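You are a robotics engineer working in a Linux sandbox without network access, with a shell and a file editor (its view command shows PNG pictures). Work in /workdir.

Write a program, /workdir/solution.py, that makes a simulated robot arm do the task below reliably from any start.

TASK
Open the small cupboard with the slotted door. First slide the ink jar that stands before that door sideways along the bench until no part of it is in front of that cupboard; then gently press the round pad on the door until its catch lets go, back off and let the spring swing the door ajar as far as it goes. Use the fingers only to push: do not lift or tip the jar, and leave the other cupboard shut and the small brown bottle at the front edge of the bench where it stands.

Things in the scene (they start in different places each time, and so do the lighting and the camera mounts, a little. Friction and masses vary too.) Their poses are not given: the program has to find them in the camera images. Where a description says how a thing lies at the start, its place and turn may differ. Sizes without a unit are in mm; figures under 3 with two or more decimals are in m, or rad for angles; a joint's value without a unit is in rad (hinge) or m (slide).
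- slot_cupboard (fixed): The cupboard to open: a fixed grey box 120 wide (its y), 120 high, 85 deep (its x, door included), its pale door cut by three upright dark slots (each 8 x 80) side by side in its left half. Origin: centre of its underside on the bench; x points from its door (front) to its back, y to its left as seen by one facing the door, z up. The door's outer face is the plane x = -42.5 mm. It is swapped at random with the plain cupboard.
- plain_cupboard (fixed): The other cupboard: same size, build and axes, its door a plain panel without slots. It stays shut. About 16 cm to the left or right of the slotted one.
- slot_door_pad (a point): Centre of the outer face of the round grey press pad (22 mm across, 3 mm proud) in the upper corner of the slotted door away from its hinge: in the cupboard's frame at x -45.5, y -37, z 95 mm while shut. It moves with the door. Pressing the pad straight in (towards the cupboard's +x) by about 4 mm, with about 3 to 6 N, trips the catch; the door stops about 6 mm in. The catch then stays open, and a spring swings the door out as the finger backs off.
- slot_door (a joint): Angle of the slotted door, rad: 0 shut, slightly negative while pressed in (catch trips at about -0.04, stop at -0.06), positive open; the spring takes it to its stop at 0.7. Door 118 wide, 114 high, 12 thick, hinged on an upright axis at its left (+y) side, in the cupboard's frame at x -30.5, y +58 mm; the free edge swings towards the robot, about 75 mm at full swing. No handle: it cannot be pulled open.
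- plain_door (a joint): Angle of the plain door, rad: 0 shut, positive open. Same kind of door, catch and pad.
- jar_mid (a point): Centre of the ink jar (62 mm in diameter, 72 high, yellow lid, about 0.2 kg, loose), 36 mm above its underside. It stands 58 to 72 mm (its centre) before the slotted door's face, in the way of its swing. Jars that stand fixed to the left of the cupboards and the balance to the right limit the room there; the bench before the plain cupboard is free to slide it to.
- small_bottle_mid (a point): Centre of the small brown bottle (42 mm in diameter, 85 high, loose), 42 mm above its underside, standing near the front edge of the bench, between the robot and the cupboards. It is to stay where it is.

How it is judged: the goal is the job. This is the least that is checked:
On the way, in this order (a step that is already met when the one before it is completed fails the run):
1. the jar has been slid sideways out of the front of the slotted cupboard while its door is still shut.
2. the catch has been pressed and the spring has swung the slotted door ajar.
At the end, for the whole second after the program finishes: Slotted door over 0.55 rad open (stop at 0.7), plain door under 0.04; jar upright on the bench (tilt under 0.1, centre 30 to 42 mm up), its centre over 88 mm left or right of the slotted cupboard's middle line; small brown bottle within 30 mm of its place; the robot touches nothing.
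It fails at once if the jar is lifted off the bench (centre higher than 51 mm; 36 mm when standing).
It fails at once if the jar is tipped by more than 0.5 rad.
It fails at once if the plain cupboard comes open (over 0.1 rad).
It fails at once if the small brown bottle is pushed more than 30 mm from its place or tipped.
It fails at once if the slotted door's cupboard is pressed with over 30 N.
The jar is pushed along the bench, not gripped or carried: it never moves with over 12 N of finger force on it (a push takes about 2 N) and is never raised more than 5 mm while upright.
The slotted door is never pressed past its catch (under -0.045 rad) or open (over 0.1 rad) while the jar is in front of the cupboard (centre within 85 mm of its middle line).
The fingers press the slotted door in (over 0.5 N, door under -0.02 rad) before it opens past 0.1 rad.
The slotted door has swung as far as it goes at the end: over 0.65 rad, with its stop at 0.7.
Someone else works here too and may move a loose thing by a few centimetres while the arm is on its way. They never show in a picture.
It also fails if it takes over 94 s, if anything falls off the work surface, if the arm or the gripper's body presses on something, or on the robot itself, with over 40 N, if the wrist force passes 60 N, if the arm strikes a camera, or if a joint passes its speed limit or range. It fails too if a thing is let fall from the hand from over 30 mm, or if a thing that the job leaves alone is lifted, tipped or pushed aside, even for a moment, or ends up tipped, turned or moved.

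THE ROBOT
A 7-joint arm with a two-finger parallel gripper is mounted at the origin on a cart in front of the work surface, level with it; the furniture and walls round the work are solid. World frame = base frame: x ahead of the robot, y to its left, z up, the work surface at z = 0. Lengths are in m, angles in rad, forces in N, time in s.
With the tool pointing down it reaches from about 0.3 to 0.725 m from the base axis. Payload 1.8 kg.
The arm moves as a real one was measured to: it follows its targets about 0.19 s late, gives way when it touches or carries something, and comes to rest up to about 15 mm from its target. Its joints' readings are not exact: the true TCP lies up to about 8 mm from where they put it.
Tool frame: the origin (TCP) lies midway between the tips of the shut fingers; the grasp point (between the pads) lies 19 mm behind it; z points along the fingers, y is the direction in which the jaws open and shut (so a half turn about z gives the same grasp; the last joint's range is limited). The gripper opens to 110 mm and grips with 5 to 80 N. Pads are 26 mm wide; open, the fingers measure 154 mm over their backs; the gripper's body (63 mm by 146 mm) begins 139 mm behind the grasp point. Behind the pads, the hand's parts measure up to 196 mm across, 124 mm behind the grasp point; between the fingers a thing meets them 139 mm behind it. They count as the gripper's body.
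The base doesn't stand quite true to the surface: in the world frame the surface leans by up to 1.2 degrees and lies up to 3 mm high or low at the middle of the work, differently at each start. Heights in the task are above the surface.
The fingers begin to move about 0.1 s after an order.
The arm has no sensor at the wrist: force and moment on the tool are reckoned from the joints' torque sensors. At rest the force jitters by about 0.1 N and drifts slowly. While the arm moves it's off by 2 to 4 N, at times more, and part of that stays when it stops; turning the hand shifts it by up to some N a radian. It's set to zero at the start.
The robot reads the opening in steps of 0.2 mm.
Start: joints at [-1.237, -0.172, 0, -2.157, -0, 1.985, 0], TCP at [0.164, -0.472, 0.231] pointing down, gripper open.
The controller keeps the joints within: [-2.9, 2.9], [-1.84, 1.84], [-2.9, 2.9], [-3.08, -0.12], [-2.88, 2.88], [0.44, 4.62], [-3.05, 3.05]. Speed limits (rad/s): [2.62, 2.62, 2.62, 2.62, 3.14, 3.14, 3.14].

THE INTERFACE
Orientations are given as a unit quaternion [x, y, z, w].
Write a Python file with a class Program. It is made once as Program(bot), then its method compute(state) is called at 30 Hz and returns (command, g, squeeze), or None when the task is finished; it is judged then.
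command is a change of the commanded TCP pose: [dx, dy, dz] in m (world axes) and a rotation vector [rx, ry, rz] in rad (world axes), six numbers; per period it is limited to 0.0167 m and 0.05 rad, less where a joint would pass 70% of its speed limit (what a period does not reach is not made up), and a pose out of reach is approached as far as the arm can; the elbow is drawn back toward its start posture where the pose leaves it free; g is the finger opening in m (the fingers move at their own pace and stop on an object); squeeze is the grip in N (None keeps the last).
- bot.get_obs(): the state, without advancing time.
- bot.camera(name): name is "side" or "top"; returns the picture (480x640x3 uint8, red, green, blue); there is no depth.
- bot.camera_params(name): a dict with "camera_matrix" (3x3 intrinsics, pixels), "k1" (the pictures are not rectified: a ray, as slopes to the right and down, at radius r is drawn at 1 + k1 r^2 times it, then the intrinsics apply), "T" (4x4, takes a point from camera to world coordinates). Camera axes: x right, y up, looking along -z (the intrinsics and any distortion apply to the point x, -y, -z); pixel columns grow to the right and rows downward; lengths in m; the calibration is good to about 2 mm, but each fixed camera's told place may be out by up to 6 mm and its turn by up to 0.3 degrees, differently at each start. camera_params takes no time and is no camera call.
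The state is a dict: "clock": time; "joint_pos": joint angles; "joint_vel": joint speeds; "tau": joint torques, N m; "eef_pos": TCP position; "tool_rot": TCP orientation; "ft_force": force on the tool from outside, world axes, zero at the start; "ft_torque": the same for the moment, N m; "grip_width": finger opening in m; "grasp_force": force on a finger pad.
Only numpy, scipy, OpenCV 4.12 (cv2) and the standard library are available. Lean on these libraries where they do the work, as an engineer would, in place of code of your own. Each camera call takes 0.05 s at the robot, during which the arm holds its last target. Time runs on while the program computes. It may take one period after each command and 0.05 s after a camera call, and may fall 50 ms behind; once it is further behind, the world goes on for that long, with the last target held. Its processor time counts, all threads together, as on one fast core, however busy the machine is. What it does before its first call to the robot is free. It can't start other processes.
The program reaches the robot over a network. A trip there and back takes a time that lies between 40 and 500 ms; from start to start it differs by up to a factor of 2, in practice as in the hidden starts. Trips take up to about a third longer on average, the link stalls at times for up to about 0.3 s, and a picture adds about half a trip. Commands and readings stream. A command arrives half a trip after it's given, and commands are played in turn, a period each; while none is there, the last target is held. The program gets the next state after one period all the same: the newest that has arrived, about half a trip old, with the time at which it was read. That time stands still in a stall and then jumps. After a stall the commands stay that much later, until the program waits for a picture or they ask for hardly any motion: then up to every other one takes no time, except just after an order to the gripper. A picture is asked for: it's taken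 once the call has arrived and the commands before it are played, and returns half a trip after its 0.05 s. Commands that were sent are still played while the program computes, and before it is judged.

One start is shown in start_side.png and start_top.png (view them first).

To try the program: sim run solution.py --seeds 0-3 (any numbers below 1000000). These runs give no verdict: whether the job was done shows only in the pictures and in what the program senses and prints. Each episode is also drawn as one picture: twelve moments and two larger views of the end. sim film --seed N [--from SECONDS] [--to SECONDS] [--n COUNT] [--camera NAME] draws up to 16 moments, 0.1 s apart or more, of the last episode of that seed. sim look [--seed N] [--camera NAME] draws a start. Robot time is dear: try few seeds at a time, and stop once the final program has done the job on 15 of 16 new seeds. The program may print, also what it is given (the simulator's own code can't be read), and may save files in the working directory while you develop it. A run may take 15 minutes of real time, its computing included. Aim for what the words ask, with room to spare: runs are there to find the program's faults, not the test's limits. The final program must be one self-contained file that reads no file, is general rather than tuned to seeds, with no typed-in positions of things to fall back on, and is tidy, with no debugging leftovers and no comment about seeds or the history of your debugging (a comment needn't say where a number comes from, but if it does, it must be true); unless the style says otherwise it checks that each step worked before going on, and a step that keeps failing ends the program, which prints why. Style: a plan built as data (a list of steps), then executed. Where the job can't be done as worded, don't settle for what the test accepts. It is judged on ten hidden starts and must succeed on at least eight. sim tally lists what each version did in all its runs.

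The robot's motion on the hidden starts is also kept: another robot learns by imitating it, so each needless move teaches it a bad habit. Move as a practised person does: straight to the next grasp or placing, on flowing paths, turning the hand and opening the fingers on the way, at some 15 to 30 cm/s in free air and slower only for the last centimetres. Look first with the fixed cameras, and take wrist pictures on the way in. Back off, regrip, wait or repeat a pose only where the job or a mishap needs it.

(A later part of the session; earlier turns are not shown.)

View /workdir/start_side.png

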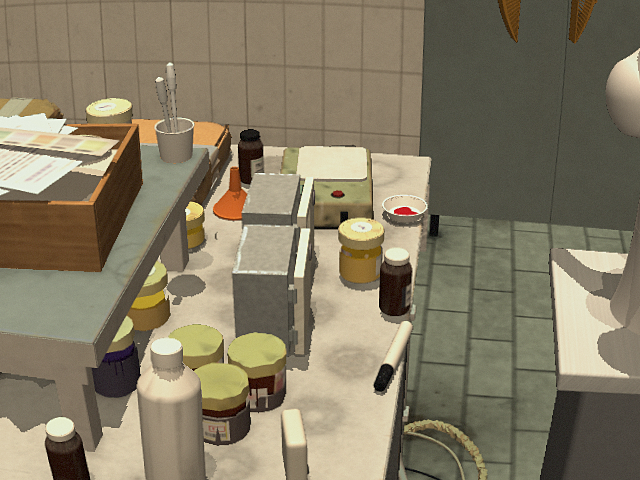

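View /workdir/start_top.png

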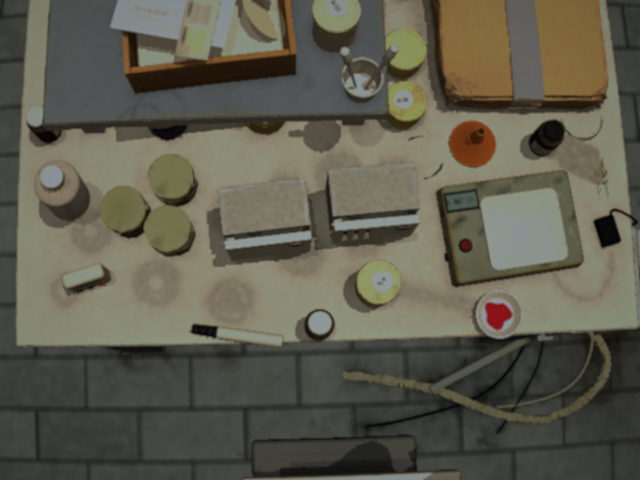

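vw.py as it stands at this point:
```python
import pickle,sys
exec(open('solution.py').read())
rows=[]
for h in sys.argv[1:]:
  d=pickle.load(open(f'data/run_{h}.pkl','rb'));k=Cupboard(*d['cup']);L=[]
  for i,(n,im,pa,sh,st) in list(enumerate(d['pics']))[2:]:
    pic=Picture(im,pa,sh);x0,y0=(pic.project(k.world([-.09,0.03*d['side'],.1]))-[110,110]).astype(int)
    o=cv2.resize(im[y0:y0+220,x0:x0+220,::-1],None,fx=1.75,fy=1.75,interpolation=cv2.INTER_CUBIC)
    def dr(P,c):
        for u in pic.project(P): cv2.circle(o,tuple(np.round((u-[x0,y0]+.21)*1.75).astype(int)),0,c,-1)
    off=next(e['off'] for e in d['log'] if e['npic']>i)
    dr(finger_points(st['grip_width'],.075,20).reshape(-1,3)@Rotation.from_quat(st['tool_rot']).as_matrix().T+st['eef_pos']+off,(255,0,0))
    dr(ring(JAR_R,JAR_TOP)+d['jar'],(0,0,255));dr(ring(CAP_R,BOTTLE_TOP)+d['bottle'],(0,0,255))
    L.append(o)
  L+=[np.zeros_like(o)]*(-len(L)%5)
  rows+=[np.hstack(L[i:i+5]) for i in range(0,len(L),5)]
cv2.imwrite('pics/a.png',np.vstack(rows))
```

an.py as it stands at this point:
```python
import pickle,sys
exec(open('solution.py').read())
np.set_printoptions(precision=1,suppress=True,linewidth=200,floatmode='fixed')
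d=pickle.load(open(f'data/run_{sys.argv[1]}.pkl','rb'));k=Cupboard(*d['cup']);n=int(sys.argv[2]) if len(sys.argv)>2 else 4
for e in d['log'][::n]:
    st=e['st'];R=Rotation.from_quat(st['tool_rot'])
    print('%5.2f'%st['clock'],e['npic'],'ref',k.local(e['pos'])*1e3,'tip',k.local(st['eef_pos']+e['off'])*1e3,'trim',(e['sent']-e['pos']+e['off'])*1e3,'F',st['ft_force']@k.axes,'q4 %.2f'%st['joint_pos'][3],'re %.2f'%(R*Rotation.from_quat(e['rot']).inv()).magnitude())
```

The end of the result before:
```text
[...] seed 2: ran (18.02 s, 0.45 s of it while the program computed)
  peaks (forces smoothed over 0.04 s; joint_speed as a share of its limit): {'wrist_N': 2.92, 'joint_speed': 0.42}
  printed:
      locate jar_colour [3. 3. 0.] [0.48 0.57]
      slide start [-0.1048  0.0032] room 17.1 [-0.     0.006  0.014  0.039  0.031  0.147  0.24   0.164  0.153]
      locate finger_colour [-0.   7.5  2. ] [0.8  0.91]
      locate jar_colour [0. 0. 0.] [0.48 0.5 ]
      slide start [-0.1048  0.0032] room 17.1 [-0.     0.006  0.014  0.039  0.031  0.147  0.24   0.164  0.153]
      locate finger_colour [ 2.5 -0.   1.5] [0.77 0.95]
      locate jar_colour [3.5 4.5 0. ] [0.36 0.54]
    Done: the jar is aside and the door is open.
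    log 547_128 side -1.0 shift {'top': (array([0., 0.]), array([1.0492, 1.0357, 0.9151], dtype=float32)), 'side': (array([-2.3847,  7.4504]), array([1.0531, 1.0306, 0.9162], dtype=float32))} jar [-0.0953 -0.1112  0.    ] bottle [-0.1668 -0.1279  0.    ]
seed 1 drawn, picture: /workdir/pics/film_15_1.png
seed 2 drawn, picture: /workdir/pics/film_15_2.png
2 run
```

```bash
cd /workdir; python3 vw.py 575_971 547_128; python3 an.py 575_971 5;python3 an.py 547_128 5 | tail -n +20
```

View /workdir/pics/a.png

View /workdir/pics/film_15_2.png

```text
 0.00 2 ref [-449.5 -404.8  230.1] tip [-449.5 -404.8  230.1] trim [0.0 0.0 0.0] F [0.0 0.0 0.0] q4 -2.16 re 0.00
 1.62 2 ref [-447.5 -402.6  229.6] tip [-449.5 -404.8  230.1] trim [ 0.0  0.0 -0.0] F [-0.1  0.1  0.3] q4 -2.16 re 0.00
 1.79 2 ref [-435.9 -390.1  226.6] tip [-449.5 -404.8  230.1] trim [ 0.0  0.0 -0.0] F [-0.2  0.1  0.2] q4 -2.16 re 0.02
 1.96 2 ref [-411.4 -363.8  220.2] tip [-449.5 -404.8  230.1] trim [ 0.0  0.0 -0.0] F [-0.2 -0.1  0.3] q4 -2.16 re 0.07
 2.12 2 ref [-380.6 -330.8  212.2] tip [-449.5 -404.8  230.1] trim [ 0.0  0.0 -0.0] F [-0.1 -0.2  0.4] q4 -2.16 re 0.12
 2.29 2 ref [-349.3 -297.2  204.0] tip [-448.1 -403.2  228.8] trim [ 0.0  0.0 -0.0] F [-0.9  1.0  0.4] q4 -2.16 re 0.17
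 2.46 2 ref [-318.0 -263.5  195.8] tip [-435.0 -392.0  223.2] trim [ 0.0  0.0 -0.0] F [-2.1 -0.4 -0.9] q4 -2.17 re 0.21
 2.62 2 ref [-286.7 -229.9  187.6] tip [-405.8 -365.9  214.1] trim [ 0.0  0.0 -0.0] F [-0.3  1.0  0.1] q4 -2.19 re 0.22
 2.78 2 ref [-255.4 -196.3  179.5] tip [-373.0 -334.0  205.7] trim [ 0.0  0.0 -0.0] F [-0.1  1.7 -0.8] q4 -2.21 re 0.22
 2.96 2 ref [-224.1 -162.8  171.2] tip [-338.8 -297.5  197.3] trim [ 0.0  0.0 -0.0] F [-0.2 -0.4  0.4] q4 -2.23 re 0.22
 3.12 2 ref [-194.6 -131.0  162.2] tip [-308.3 -263.1  190.0] trim [ 0.0  0.0 -0.0] F [ 1.0  0.5 -1.4] q4 -2.25 re 0.22
 3.29 2 ref [-169.4 -104.0  151.1] tip [-278.5 -228.2  183.7] trim [ 0.0  0.0 -0.0] F [-0.5 -0.7 -0.2] q4 -2.27 re 0.21
 3.46 2 ref [-148.1  -81.1  138.1] tip [-248.8 -193.0  177.1] trim [ 0.0  0.0 -0.0] F [-0.3 -0.9  0.6] q4 -2.28 re 0.18
 3.62 2 ref [-129.5  -61.1  125.6] tip [-220.3 -157.1  169.9] trim [ 0.0  0.0 -0.0] F [ 0.8 -1.1 -2.6] q4 -2.28 re 0.15
 3.79 2 ref [-117.6  -48.4  117.7] tip [-195.4 -123.5  161.2] trim [ 0.0  0.0 -0.0] F [-0.6  0.7 -1.6] q4 -2.28 re 0.11
 3.95 2 ref [-113.8  -44.3  115.2] tip [-173.0  -99.0  150.5] trim [ 0.0  0.0 -0.0] F [-0.0 -0.1 -0.6] q4 -2.28 re 0.08
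 4.12 2 ref [-113.6  -44.1  115.0] tip [-151.5  -76.2  136.7] trim [ 0.0  0.0 -0.0] F [ 0.1 -1.6 -1.9] q4 -2.28 re 0.05
 5.67 4 ref [-125.7  -31.8  117.2] tip [-125.8  -31.8  117.4] trim [10.2  0.8  1.6] F [-0.6 -0.4 -0.5] q4 -2.28 re 0.02
 5.83 4 ref [-123.6  -34.0  109.2] tip [-125.8  -31.8  117.4] trim [10.2  0.8  1.6] F [-0.5 -0.5 -0.5] q4 -2.28 re 0.05
 6.00 4 ref [-118.2  -39.4   89.0] tip [-125.8  -31.8  117.4] trim [10.2  0.8  1.6] F [-0.7 -0.5 -0.5] q4 -2.28 re 0.16
 6.17 4 ref [-114.2  -43.5   66.7] tip [-125.8  -31.8  117.4] trim [10.2  0.8  1.6] F [-0.7 -0.6 -0.5] q4 -2.28 re 0.24
 6.33 4 ref [-113.6  -44.1   43.6] tip [-123.4  -33.1  117.0] trim [10.1  0.9  1.6] F [-2.4  0.5 -1.1] q4 -2.28 re 0.25
 6.50 4 ref [-113.6  -42.9   24.3] tip [-112.4  -38.7  108.0] trim [8.7 1.3 1.1] F [ 1.0 -1.8 -0.0] q4 -2.30 re 0.19
 6.67 4 ref [-113.6  -37.6   19.4] tip [-105.5  -42.7   86.6] trim [6.4 1.7 0.3] F [-0.1  0.8  1.2] q4 -2.35 re 0.09
 6.83 4 ref [-113.6  -30.6   19.3] tip [-104.1  -38.5   66.0] trim [4.3 1.1 0.1] F [ 0.2  2.8 -0.1] q4 -2.40 re 0.03
 7.00 4 ref [-113.6  -22.0   19.3] tip [-106.4  -37.4   45.5] trim [ 2.7 -0.4  0.1] F [2.4 0.1 1.0] q4 -2.43 re 0.02
 7.17 4 ref [-113.7  -11.9   19.3] tip [-109.8  -37.9   26.8] trim [ 1.8 -1.6 -0.0] F [-0.9  0.0 -2.0] q4 -2.44 re 0.02
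 7.33 4 ref [-113.7    0.6   19.4] tip [-112.2  -34.1   18.5] trim [ 1.4 -1.7 -0.3] F [-1.1 -0.4 -0.1] q4 -2.44 re 0.02
 7.50 4 ref [-113.7   13.9   19.4] tip [-112.4  -28.4   16.6] trim [ 1.1 -1.7  0.1] F [-1.7  0.2 -0.0] q4 -2.45 re 0.02
 7.67 4 ref [-113.7   27.3   19.4] tip [-112.2  -22.2   15.2] trim [ 0.9 -1.7  0.8] F [ 0.8 -1.7 -0.3] q4 -2.46 re 0.02
 7.83 4 ref [-113.7   40.6   19.4] tip [-112.4  -13.6   14.9] trim [ 0.6 -1.8  1.7] F [ 0.1 -1.5  0.1] q4 -2.47 re 0.03
 8.00 4 ref [-113.7   53.9   19.4] tip [-112.7   -1.1   14.9] trim [ 0.4 -1.8  2.6] F [ 1.7 -2.4  0.5] q4 -2.49 re 0.03
 8.17 4 ref [-113.7   66.9   19.4] tip [-113.2   12.7   15.2] trim [ 0.2 -1.8  3.4] F [ 1.4 -0.6  0.0] q4 -2.50 re 0.03
 8.33 4 ref [-113.7   74.2   19.4] tip [-113.9   26.1   15.7] trim [ 0.2 -1.8  4.2] F [ 0.9 -1.9 -0.6] q4 -2.52 re 0.03
 8.50 4 ref [-113.7   74.8   19.4] tip [-114.7   39.1   16.3] trim [ 0.4 -1.8  4.9] F [-0.3 -1.0 -0.2] q4 -2.53 re 0.03
 8.67 4 ref [-113.7   71.4   24.0] tip [-115.2   52.1   17.1] trim [ 0.6 -1.8  5.4] F [-0.8 -1.3 -0.7] q4 -2.54 re 0.03
 8.83 4 ref [-113.7   64.0   44.7] tip [-115.5   64.2   18.0] trim [ 0.9 -1.8  5.7] F [-1.2 -0.5 -0.4] q4 -2.55 re 0.03
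 9.00 4 ref [-113.5   61.9   73.5] tip [-115.7   71.5   19.0] trim [ 0.9 -1.8  5.7] F [-0.7  0.1 -1.5] q4 -2.56 re 0.03
 9.17 4 ref [-111.7   54.7   86.3] tip [-115.4   71.8   20.2] trim [ 0.9 -1.8  5.7] F [-0.0 -1.0 -1.1] q4 -2.56 re 0.13
 9.32 4 ref [-109.0   43.7   88.7] tip [-112.6   66.0   24.9] trim [ 0.9 -1.8  5.7] F [-0.6  2.5 -1.4] q4 -2.56 re 0.31
 9.50 4 ref [-106.3   32.7   90.8] tip [-111.3   59.3   43.2] trim [ 0.9 -1.8  5.7] F [ 0.5 -0.9 -1.6] q4 -2.56 re 0.50
 9.67 4 ref [-103.6   21.7   93.0] tip [-108.0   54.3   71.8] trim [ 0.9 -1.8  5.7] F [ 1.3 -0.3 -0.7] q4 -2.55 re 0.64
 9.83 4 ref [-100.9   10.6   95.1] tip [-103.5   47.9   90.8] trim [ 0.9 -1.8  5.7] F [-0.3  0.2 -0.3] q4 -2.55 re 0.70
10.00 4 ref [-98.2  -0.4  97.3] tip [-104.8   41.2   95.0] trim [ 0.4 -2.0  5.0] F [ 1.1  1.5 -1.2] q4 -2.56 re 0.72
10.17 4 ref [-95.5 -11.4  99.4] tip [-103.4   29.8   94.1] trim [ 0.0 -2.3  4.3] F [2.4 1.7 0.9] q4 -2.58 re 0.73
10.33 4 ref [-92.8 -22.5 101.5] tip [-100.6   17.9   94.2] trim [-0.4 -2.5  4.1] F [ 1.0  2.8 -0.1] q4 -2.61 re 0.73
10.50 4 ref [-90.3 -32.7 103.5] tip [-97.6   6.3  96.1] trim [-0.8 -2.6  4.0] F [3.1 5.1 1.2] q4 -2.65 re 0.72
10.67 4 ref [-89.2 -36.9 104.3] tip [-95.4  -5.7  97.9] trim [-1.1 -2.8  4.1] F [1.5 3.9 0.6] q4 -2.69 re 0.60
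10.83 4 ref [-89.2 -37.0 104.3] tip [-94.0 -18.9  99.2] trim [-1.2 -2.7  4.3] F [2.8 5.5 0.8] q4 -2.73 re 0.42
12.31 6 ref [-99.1 -45.0 108.6] tip [-99.4 -45.1 108.9] trim [1.8 2.3 5.4] F [1.5 3.1 0.4] q4 -2.80 re 0.03
12.48 6 ref [-94.1 -43.3 104.6] tip [-99.4 -45.1 108.9] trim [1.8 2.3 5.4] F [1.4 2.9 0.5] q4 -2.80 re 0.03
12.65 6 ref [-84.4 -40.1  96.7] tip [-99.4 -45.1 108.9] trim [1.8 2.3 5.4] F [1.5 3.1 0.6] q4 -2.80 re 0.03
12.82 6 ref [-75.1 -37.5  90.6] tip [-99.5 -45.1 108.9] trim [1.8 2.3 5.4] F [1.6 3.1 0.5] q4 -2.80 re 0.03
12.98 6 ref [-68.0 -37.0  89.3] tip [-98.7 -44.3 109.2] trim [1.8 2.2 5.4] F [1.9 2.2 0.4] q4 -2.80 re 0.02
13.15 6 ref [-62.8 -37.0  89.3] tip [-95.2 -39.9 109.1] trim [1.7 1.7 5.0] F [0.0 2.6 2.3] q4 -2.80 re 0.02
13.32 6 ref [-60.0 -37.0  89.3] tip [-90.1 -33.4 103.0] trim [1.8 0.4 4.4] F [0.7 5.5 2.5] q4 -2.80 re 0.02
13.48 6 ref [-57.5 -37.0  89.3] tip [-82.6 -29.7  96.2] trim [ 2.3 -1.4  4.0] F [1.2 6.0 2.4] q4 -2.78 re 0.02
13.64 6 ref [-55.0 -37.0  89.3] tip [-75.1 -29.8  93.3] trim [ 2.5 -3.1  3.5] F [0.5 4.6 0.6] q4 -2.75 re 0.02
13.82 6 ref [-52.5 -37.0  89.3] tip [-69.0 -32.0  93.0] trim [ 2.6 -4.3  2.8] F [ 1.9  5.6 -0.5] q4 -2.73 re 0.02
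13.98 6 ref [-50.0 -37.0  89.3] tip [-65.6 -34.4  92.8] trim [ 2.7 -5.0  2.1] F [ 0.2  6.3 -0.1] q4 -2.72 re 0.01
14.15 6 ref [-47.5 -37.0  89.3] tip [-62.8 -36.6  92.8] trim [ 2.8 -5.2  1.4] F [0.4 5.9 0.7] q4 -2.71 re 0.01
14.32 6 ref [-45.0 -37.0  89.3] tip [-60.4 -38.7  92.3] trim [ 2.9 -5.1  0.8] F [-1.2  6.3  1.2] q4 -2.70 re 0.01
14.48 6 ref [-42.6 -37.0  89.3] tip [-59.8 -40.1  90.6] trim [ 3.3 -4.5  0.4] F [-3.3  6.4  1.3] q4 -2.69 re 0.01
14.65 6 ref [-41.3 -37.0  89.3] tip [-58.8 -41.1  89.5] trim [ 4.0 -3.7  0.3] F [-2.6  6.8  2.0] q4 -2.69 re 0.01
14.82 6 ref [-41.2 -37.0  89.3] tip [-56.0 -41.2  89.4] trim [ 4.6 -3.0  0.3] F [-2.6  5.0  2.2] q4 -2.68 re 0.01
14.98 6 ref [-41.2 -37.0  89.3] tip [-53.3 -41.3  88.9] trim [ 4.6 -3.0  0.3] F [-5.0  5.1  3.9] q4 -2.67 re 0.01
15.15 6 ref [-41.3 -37.0  89.3] tip [-53.1 -40.8  86.4] trim [ 5.0 -2.6  0.5] F [-3.9  2.9  2.1] q4 -2.67 re 0.01
15.32 6 ref [-46.2 -37.0  89.3] tip [-51.9 -40.1  84.3] trim [ 6.3 -1.8  1.3] F [-3.2  4.0  0.2] q4 -2.66 re 0.02
15.48 6 ref [-58.5 -37.0  89.4] tip [-51.5 -39.8  83.4] trim [ 6.4 -1.3  2.5] F [-3.3  3.5  1.4] q4 -2.66 re 0.02
15.65 6 ref [-73.1 -37.0  91.5] tip [-51.5 -39.8  83.4] trim [ 6.4 -0.7  3.7] F [-3.7  3.4  0.7] q4 -2.66 re 0.02
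15.82 6 ref [-91.1 -37.0 101.7] tip [-51.4 -39.9  83.5] trim [ 6.3 -0.1  4.8] F [-3.9  3.7  0.3] q4 -2.66 re 0.02
15.98 6 ref [-105.8  -37.0  118.9] tip [-52.1 -39.9  83.1] trim [6.3 0.4 6.0] F [-2.7  4.1  1.0] q4 -2.66 re 0.02
16.15 6 ref [-117.8  -37.0  138.7] tip [-55.8 -39.7  82.8] trim [6.2 1.0 7.4] F [0.2 3.2 0.2] q4 -2.67 re 0.02
16.32 6 ref [-126.0  -37.0  152.3] tip [-67.2 -40.0  85.1] trim [6.2 1.5 8.5] F [ 1.4  6.0 -0.3] q4 -2.71 re 0.02
16.48 6 ref [-127.2  -37.0  154.3] tip [-81.3 -42.0  96.5] trim [6.2 2.4 8.8] F [ 0.3  4.4 -2.0] q4 -2.76 re 0.02
16.65 6 ref [-127.2  -37.0  154.3] tip [-93.5 -40.8 118.0] trim [5.3 3.2 7.9] F [0.1 5.7 0.2] q4 -2.79 re 0.01
16.81 6 ref [-127.2  -37.0  154.3] tip [-103.0  -39.6  142.4] trim [3.1 3.6 6.6] F [-0.7  3.7  0.7] q4 -2.82 re 0.01
16.98 6 ref [-127.2  -37.0  154.3] tip [-110.8  -38.4  160.9] trim [0.2 3.8 4.9] F [-0.7  3.9  1.4] q4 -2.83 re 0.01
 4.19 2 ref [-109.6   49.0  118.0] tip [-137.5  -26.9  136.5] trim [ 0.0 -0.0  0.0] F [-1.3 -1.2  1.9] q4 -2.42 re 0.05
 4.36 2 ref [-106.9   57.3  115.3] tip [-126.7    4.2  124.0] trim [ 0.0 -0.0  0.0] F [ 0.9 -1.1  1.1] q4 -2.33 re 0.04
 4.53 2 ref [-106.6   58.3  115.0] tip [-116.8   32.1  116.5] trim [ 0.0 -0.0  0.0] F [-1.1 -0.5  1.3] q4 -2.23 re 0.03
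 4.69 4 ref [-107.4   61.5  114.8] tip [-110.5   56.6  116.1] trim [0.6 4.2 2.2] F [ 0.2 -2.1  1.3] q4 -2.17 re 0.03
 5.71 4 ref [-107.3   61.1  109.6] tip [-107.4   61.5  114.8] trim [0.6 4.2 2.2] F [ 0.9 -1.4  0.9] q4 -2.13 re 0.04
 5.88 4 ref [-107.0   59.8   91.2] tip [-107.4   61.6  114.8] trim [0.6 4.2 2.2] F [ 0.8 -1.3  1.0] q4 -2.13 re 0.20
 6.04 4 ref [-106.7   58.5   69.3] tip [-108.3   62.7  114.0] trim [0.6 4.1 2.2] F [0.5 0.3 0.5] q4 -2.14 re 0.33
 6.21 4 ref [-106.6   58.3   46.2] tip [-98.9  62.6 109.5] trim [-0.0  3.8  2.2] F [-0.2  0.2  0.5] q4 -2.19 re 0.30
 6.38 4 ref [-106.6   57.5   25.7] tip [-86.9  55.8 100.4] trim [-3.3  4.4  2.1] F [-0.7 -0.7  1.8] q4 -2.33 re 0.18
 6.54 4 ref [-106.4   52.8   19.0] tip [-95.0  47.6  73.3] trim [-6.5  6.5  1.9] F [ 1.0 -2.3  4.6] q4 -2.45 re 0.08
 6.71 4 ref [-106.1   45.9   18.9] tip [-110.4   49.8   42.6] trim [-6.7  8.5  1.9] F [ 1.4 -2.5 -2.0] q4 -2.51 re 0.03
 6.88 4 ref [-105.7   37.4   18.9] tip [-116.9   50.7   25.6] trim [-5.0  9.8  1.8] F [ 0.5 -0.1  1.0] q4 -2.53 re 0.03
 7.04 4 ref [-105.1   27.8   19.0] tip [-118.1   49.2   21.9] trim [-2.6  9.6  1.0] F [-0.4 -0.8  1.4] q4 -2.54 re 0.02
 7.21 4 ref [-104.5   16.1   19.1] tip [-117.3   46.7   21.2] trim [-0.3  9.5  0.5] F [-2.4  0.1  1.8] q4 -2.54 re 0.01
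 7.38 4 ref [-103.7    2.9   19.2] tip [-115.7   40.8   20.3] trim [1.8 9.5 0.2] F [-1.3  1.7  0.4] q4 -2.55 re 0.01
 7.53 4 ref [-103.0  -10.4   19.3] tip [-113.0   32.9   19.7] trim [ 3.5  9.4 -0.0] F [-0.7 -0.5 -0.2] q4 -2.55 re 0.02
 7.71 4 ref [-102.2  -23.8   19.5] tip [-109.7   21.4   19.4] trim [ 4.6  9.4 -0.1] F [ 0.0 -0.7 -1.9] q4 -2.56 re 0.02
 7.88 4 ref [-101.4  -37.1   19.6] tip [-107.1    7.8   19.1] trim [ 5.4  9.3 -0.1] F [-0.3 -0.5 -0.8] q4 -2.57 re 0.02
 8.04 4 ref [-100.7  -50.4   19.7] tip [-104.6   -6.1   19.1] trim [ 5.8  9.3 -0.1] F [ 0.9  1.0 -0.2] q4 -2.58 re 0.02
 8.21 4 ref [-99.9 -63.6  19.8] tip [-102.6  -19.9   19.3] trim [ 6.0  9.3 -0.1] F [-0.3  0.7 -0.8] q4 -2.59 re 0.02
 8.37 4 ref [-99.3 -73.2  19.9] tip [-101.0  -32.9   19.7] trim [ 5.9  9.3 -0.1] F [-0.8  0.1 -0.1] q4 -2.60 re 0.02
 8.54 4 ref [-99.2 -74.8  19.9] tip [-99.5 -47.5  20.2] trim [ 5.7  9.3 -0.2] F [-0.4 -1.0 -1.2] q4 -2.61 re 0.02
 8.71 4 ref [-99.2 -72.7  22.6] tip [-98.5 -60.2  20.6] trim [ 5.4  9.3 -0.3] F [-0.7 -1.0 -1.3] q4 -2.62 re 0.02
 8.88 4 ref [-99.2 -65.0  39.7] tip [-98.4 -67.4  20.6] trim [ 5.1  9.3 -0.5] F [ 1.6 -0.5  0.1] q4 -2.63 re 0.03
 9.04 4 ref [-99.2 -62.7  68.8] tip [-98.5 -68.3  20.6] trim [ 5.1  9.3 -0.5] F [ 1.1 -0.2 -1.0] q4 -2.63 re 0.03
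 9.21 4 ref [-98.5 -61.0  85.4] tip [-95.0 -66.6  26.6] trim [ 5.1  9.3 -0.5] F [-0.5 -2.6 -2.4] q4 -2.63 re 0.11
 9.37 4 ref [-97.4 -58.1  88.6] tip [-94.1 -61.5  43.9] trim [ 5.1  9.3 -0.5] F [-1.1 -0.6 -0.3] q4 -2.62 re 0.29
 9.54 4 ref [-96.2 -55.0  90.9] tip [-93.2 -54.1  68.3] trim [ 5.1  9.3 -0.5] F [-1.4 -2.9  0.3] q4 -2.61 re 0.44
 9.71 4 ref [-95.0 -51.9  93.2] tip [-90.8 -47.4  83.5] trim [ 5.1  9.3 -0.5] F [ 0.8 -0.9  0.9] q4 -2.62 re 0.50
 9.88 4 ref [-93.8 -48.8  95.5] tip [-93.3 -45.5  88.2] trim [ 5.1  9.3 -0.5] F [ 0.4 -0.9 -3.0] q4 -2.65 re 0.51
10.04 4 ref [-92.6 -45.8  97.8] tip [-93.2 -43.8  89.1] trim [5.0 9.0 0.1] F [-0.1 -0.3 -0.1] q4 -2.70 re 0.52
10.21 4 ref [-91.4 -42.7 100.1] tip [-92.0 -41.9  90.1] trim [4.8 8.0 1.4] F [ 0.4 -1.0 -0.7] q4 -2.74 re 0.52
10.38 4 ref [-90.2 -39.7 102.4] tip [-90.3 -39.6  92.0] trim [4.4 7.1 2.8] F [-0.6 -1.4 -0.9] q4 -2.78 re 0.52
10.54 4 ref [-89.4 -37.4 104.0] tip [-88.6 -38.0  95.0] trim [3.9 6.4 4.1] F [-0.5 -0.8 -0.4] q4 -2.82 re 0.47
10.71 4 ref [-89.2 -37.0 104.3] tip [-86.9 -36.9  98.7] trim [3.3 5.9 5.1] F [ 1.9  1.4 -0.8] q4 -2.85 re 0.31
10.87 6 ref [-85.0 -40.4 104.3] tip [-82.7 -43.4 101.5] trim [1.5 2.0 5.1] F [-1.2 -0.5 -1.6] q4 -2.88 re 0.15
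11.82 6 ref [-83.3 -39.8 101.7] tip [-85.1 -40.5 104.3] trim [1.5 2.0 5.1] F [-0.0 -0.9  0.8] q4 -2.90 re 0.03
11.98 6 ref [-77.2 -37.9  93.2] tip [-85.1 -40.5 104.3] trim [1.5 2.0 5.1] F [-0.0 -0.8  0.8] q4 -2.90 re 0.03
12.15 6 ref [-70.3 -37.0  89.4] tip [-85.0 -40.6 104.4] trim [1.5 2.1 5.1] F [ 0.1 -0.4  0.3] q4 -2.90 re 0.03
12.32 6 ref [-64.3 -37.0  89.3] tip [-83.5 -39.5 104.3] trim [1.4 2.0 5.0] F [ 0.3 -0.9  0.7] q4 -2.90 re 0.02
12.48 6 ref [-60.9 -37.0  89.3] tip [-80.7 -40.6  98.7] trim [1.2 2.1 4.9] F [-0.6 -0.3 -0.3] q4 -2.90 re 0.01
12.65 6 ref [-58.4 -37.0  89.3] tip [-76.7 -42.1  93.5] trim [1.1 2.7 5.0] F [-1.6 -1.0  0.4] q4 -2.89 re 0.02
12.82 6 ref [-55.9 -37.0  89.3] tip [-70.9 -42.0  92.7] trim [0.9 3.7 4.7] F [-1.9 -0.6  0.7] q4 -2.87 re 0.02
12.98 6 ref [-53.4 -37.0  89.3] tip [-67.0 -41.2  92.9] trim [0.9 4.6 4.0] F [-1.5 -0.6  0.3] q4 -2.86 re 0.02
13.15 6 ref [-50.9 -37.0  89.3] tip [-64.6 -40.0  93.1] trim [1.0 5.3 3.3] F [-1.4 -0.9  0.4] q4 -2.85 re 0.02
13.32 6 ref [-48.4 -37.0  89.3] tip [-62.6 -39.1  92.9] trim [1.0 5.7 2.5] F [-1.6 -0.3  0.7] q4 -2.84 re 0.02
13.48 6 ref [-45.9 -37.0  89.3] tip [-60.4 -38.6  92.2] trim [1.1 6.1 1.9] F [-2.4 -1.0  0.7] q4 -2.84 re 0.02
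13.65 6 ref [-43.4 -37.0  89.3] tip [-57.9 -38.2  91.5] trim [1.1 6.4 1.4] F [-0.6  0.6  0.2] q4 -2.83 re 0.02
13.82 6 ref [-41.5 -37.0  89.3] tip [-56.4 -38.1  90.1] trim [1.2 6.6 1.1] F [-2.0 -0.1  0.9] q4 -2.82 re 0.02
13.98 6 ref [-41.2 -37.0  89.3] tip [-55.7 -38.0  88.8] trim [1.7 6.7 1.2] F [-2.2  0.4  0.1] q4 -2.82 re 0.02
14.15 6 ref [-41.2 -37.0  89.3] tip [-53.9 -38.1  88.4] trim [1.7 6.7 1.2] F [-2.0  0.3  0.8] q4 -2.81 re 0.02
14.32 6 ref [-41.2 -37.0  89.3] tip [-52.3 -38.1  88.0] trim [1.9 6.8 1.2] F [-2.2  1.0  0.7] q4 -2.80 re 0.02
14.48 6 ref [-44.5 -37.0  89.3] tip [-51.9 -37.7  87.4] trim [3.0 6.8 1.5] F [-2.0  0.1  0.7] q4 -2.80 re 0.02
14.65 6 ref [-55.9 -37.0  89.3] tip [-51.9 -37.5  87.1] trim [3.4 6.9 2.0] F [-1.6  0.2  0.8] q4 -2.80 re 0.02
14.82 6 ref [-69.9 -37.0  90.6] tip [-52.0 -37.3  87.0] trim [3.4 7.0 2.4] F [-1.8  0.2  0.2] q4 -2.80 re 0.02
14.98 6 ref [-87.5 -37.0  99.0] tip [-52.4 -37.2  86.8] trim [3.4 7.0 2.9] F [-0.8  0.8  0.6] q4 -2.80 re 0.02
15.15 6 ref [-103.3  -37.0  115.1] tip [-58.0 -35.2  84.7] trim [3.4 6.9 3.7] F [-1.6  0.3  0.8] q4 -2.81 re 0.03
15.32 6 ref [-115.5  -37.0  134.8] tip [-70.2 -31.3  85.5] trim [3.4 6.1 4.7] F [-0.3  1.5 -0.4] q4 -2.85 re 0.02
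15.48 6 ref [-125.0  -37.0  150.7] tip [-85.3 -27.7  94.9] trim [3.6 4.4 5.3] F [-1.1  1.6  1.8] q4 -2.89 re 0.02
15.65 6 ref [-127.2  -37.0  154.3] tip [-97.8 -28.2 115.2] trim [3.2 2.6 5.2] F [-1.1  1.1 -1.5] q4 -2.92 re 0.01
15.82 6 ref [-127.2  -37.0  154.3] tip [-107.4  -30.5  140.2] trim [1.8 1.2 4.4] F [-2.0  3.0 -0.9] q4 -2.93 re 0.01
15.98 6 ref [-127.2  -37.0  154.3] tip [-114.6  -33.2  157.6] trim [-0.3  0.4  3.2] F [-0.4  1.1  2.1] q4 -2.94 re 0.01
16.15 6 ref [-127.2  -37.0  154.3] tip [-118.8  -36.4  160.8] trim [-2.3  0.2  1.9] F [-0.4  0.7  0.9] q4 -2.96 re 0.02
```

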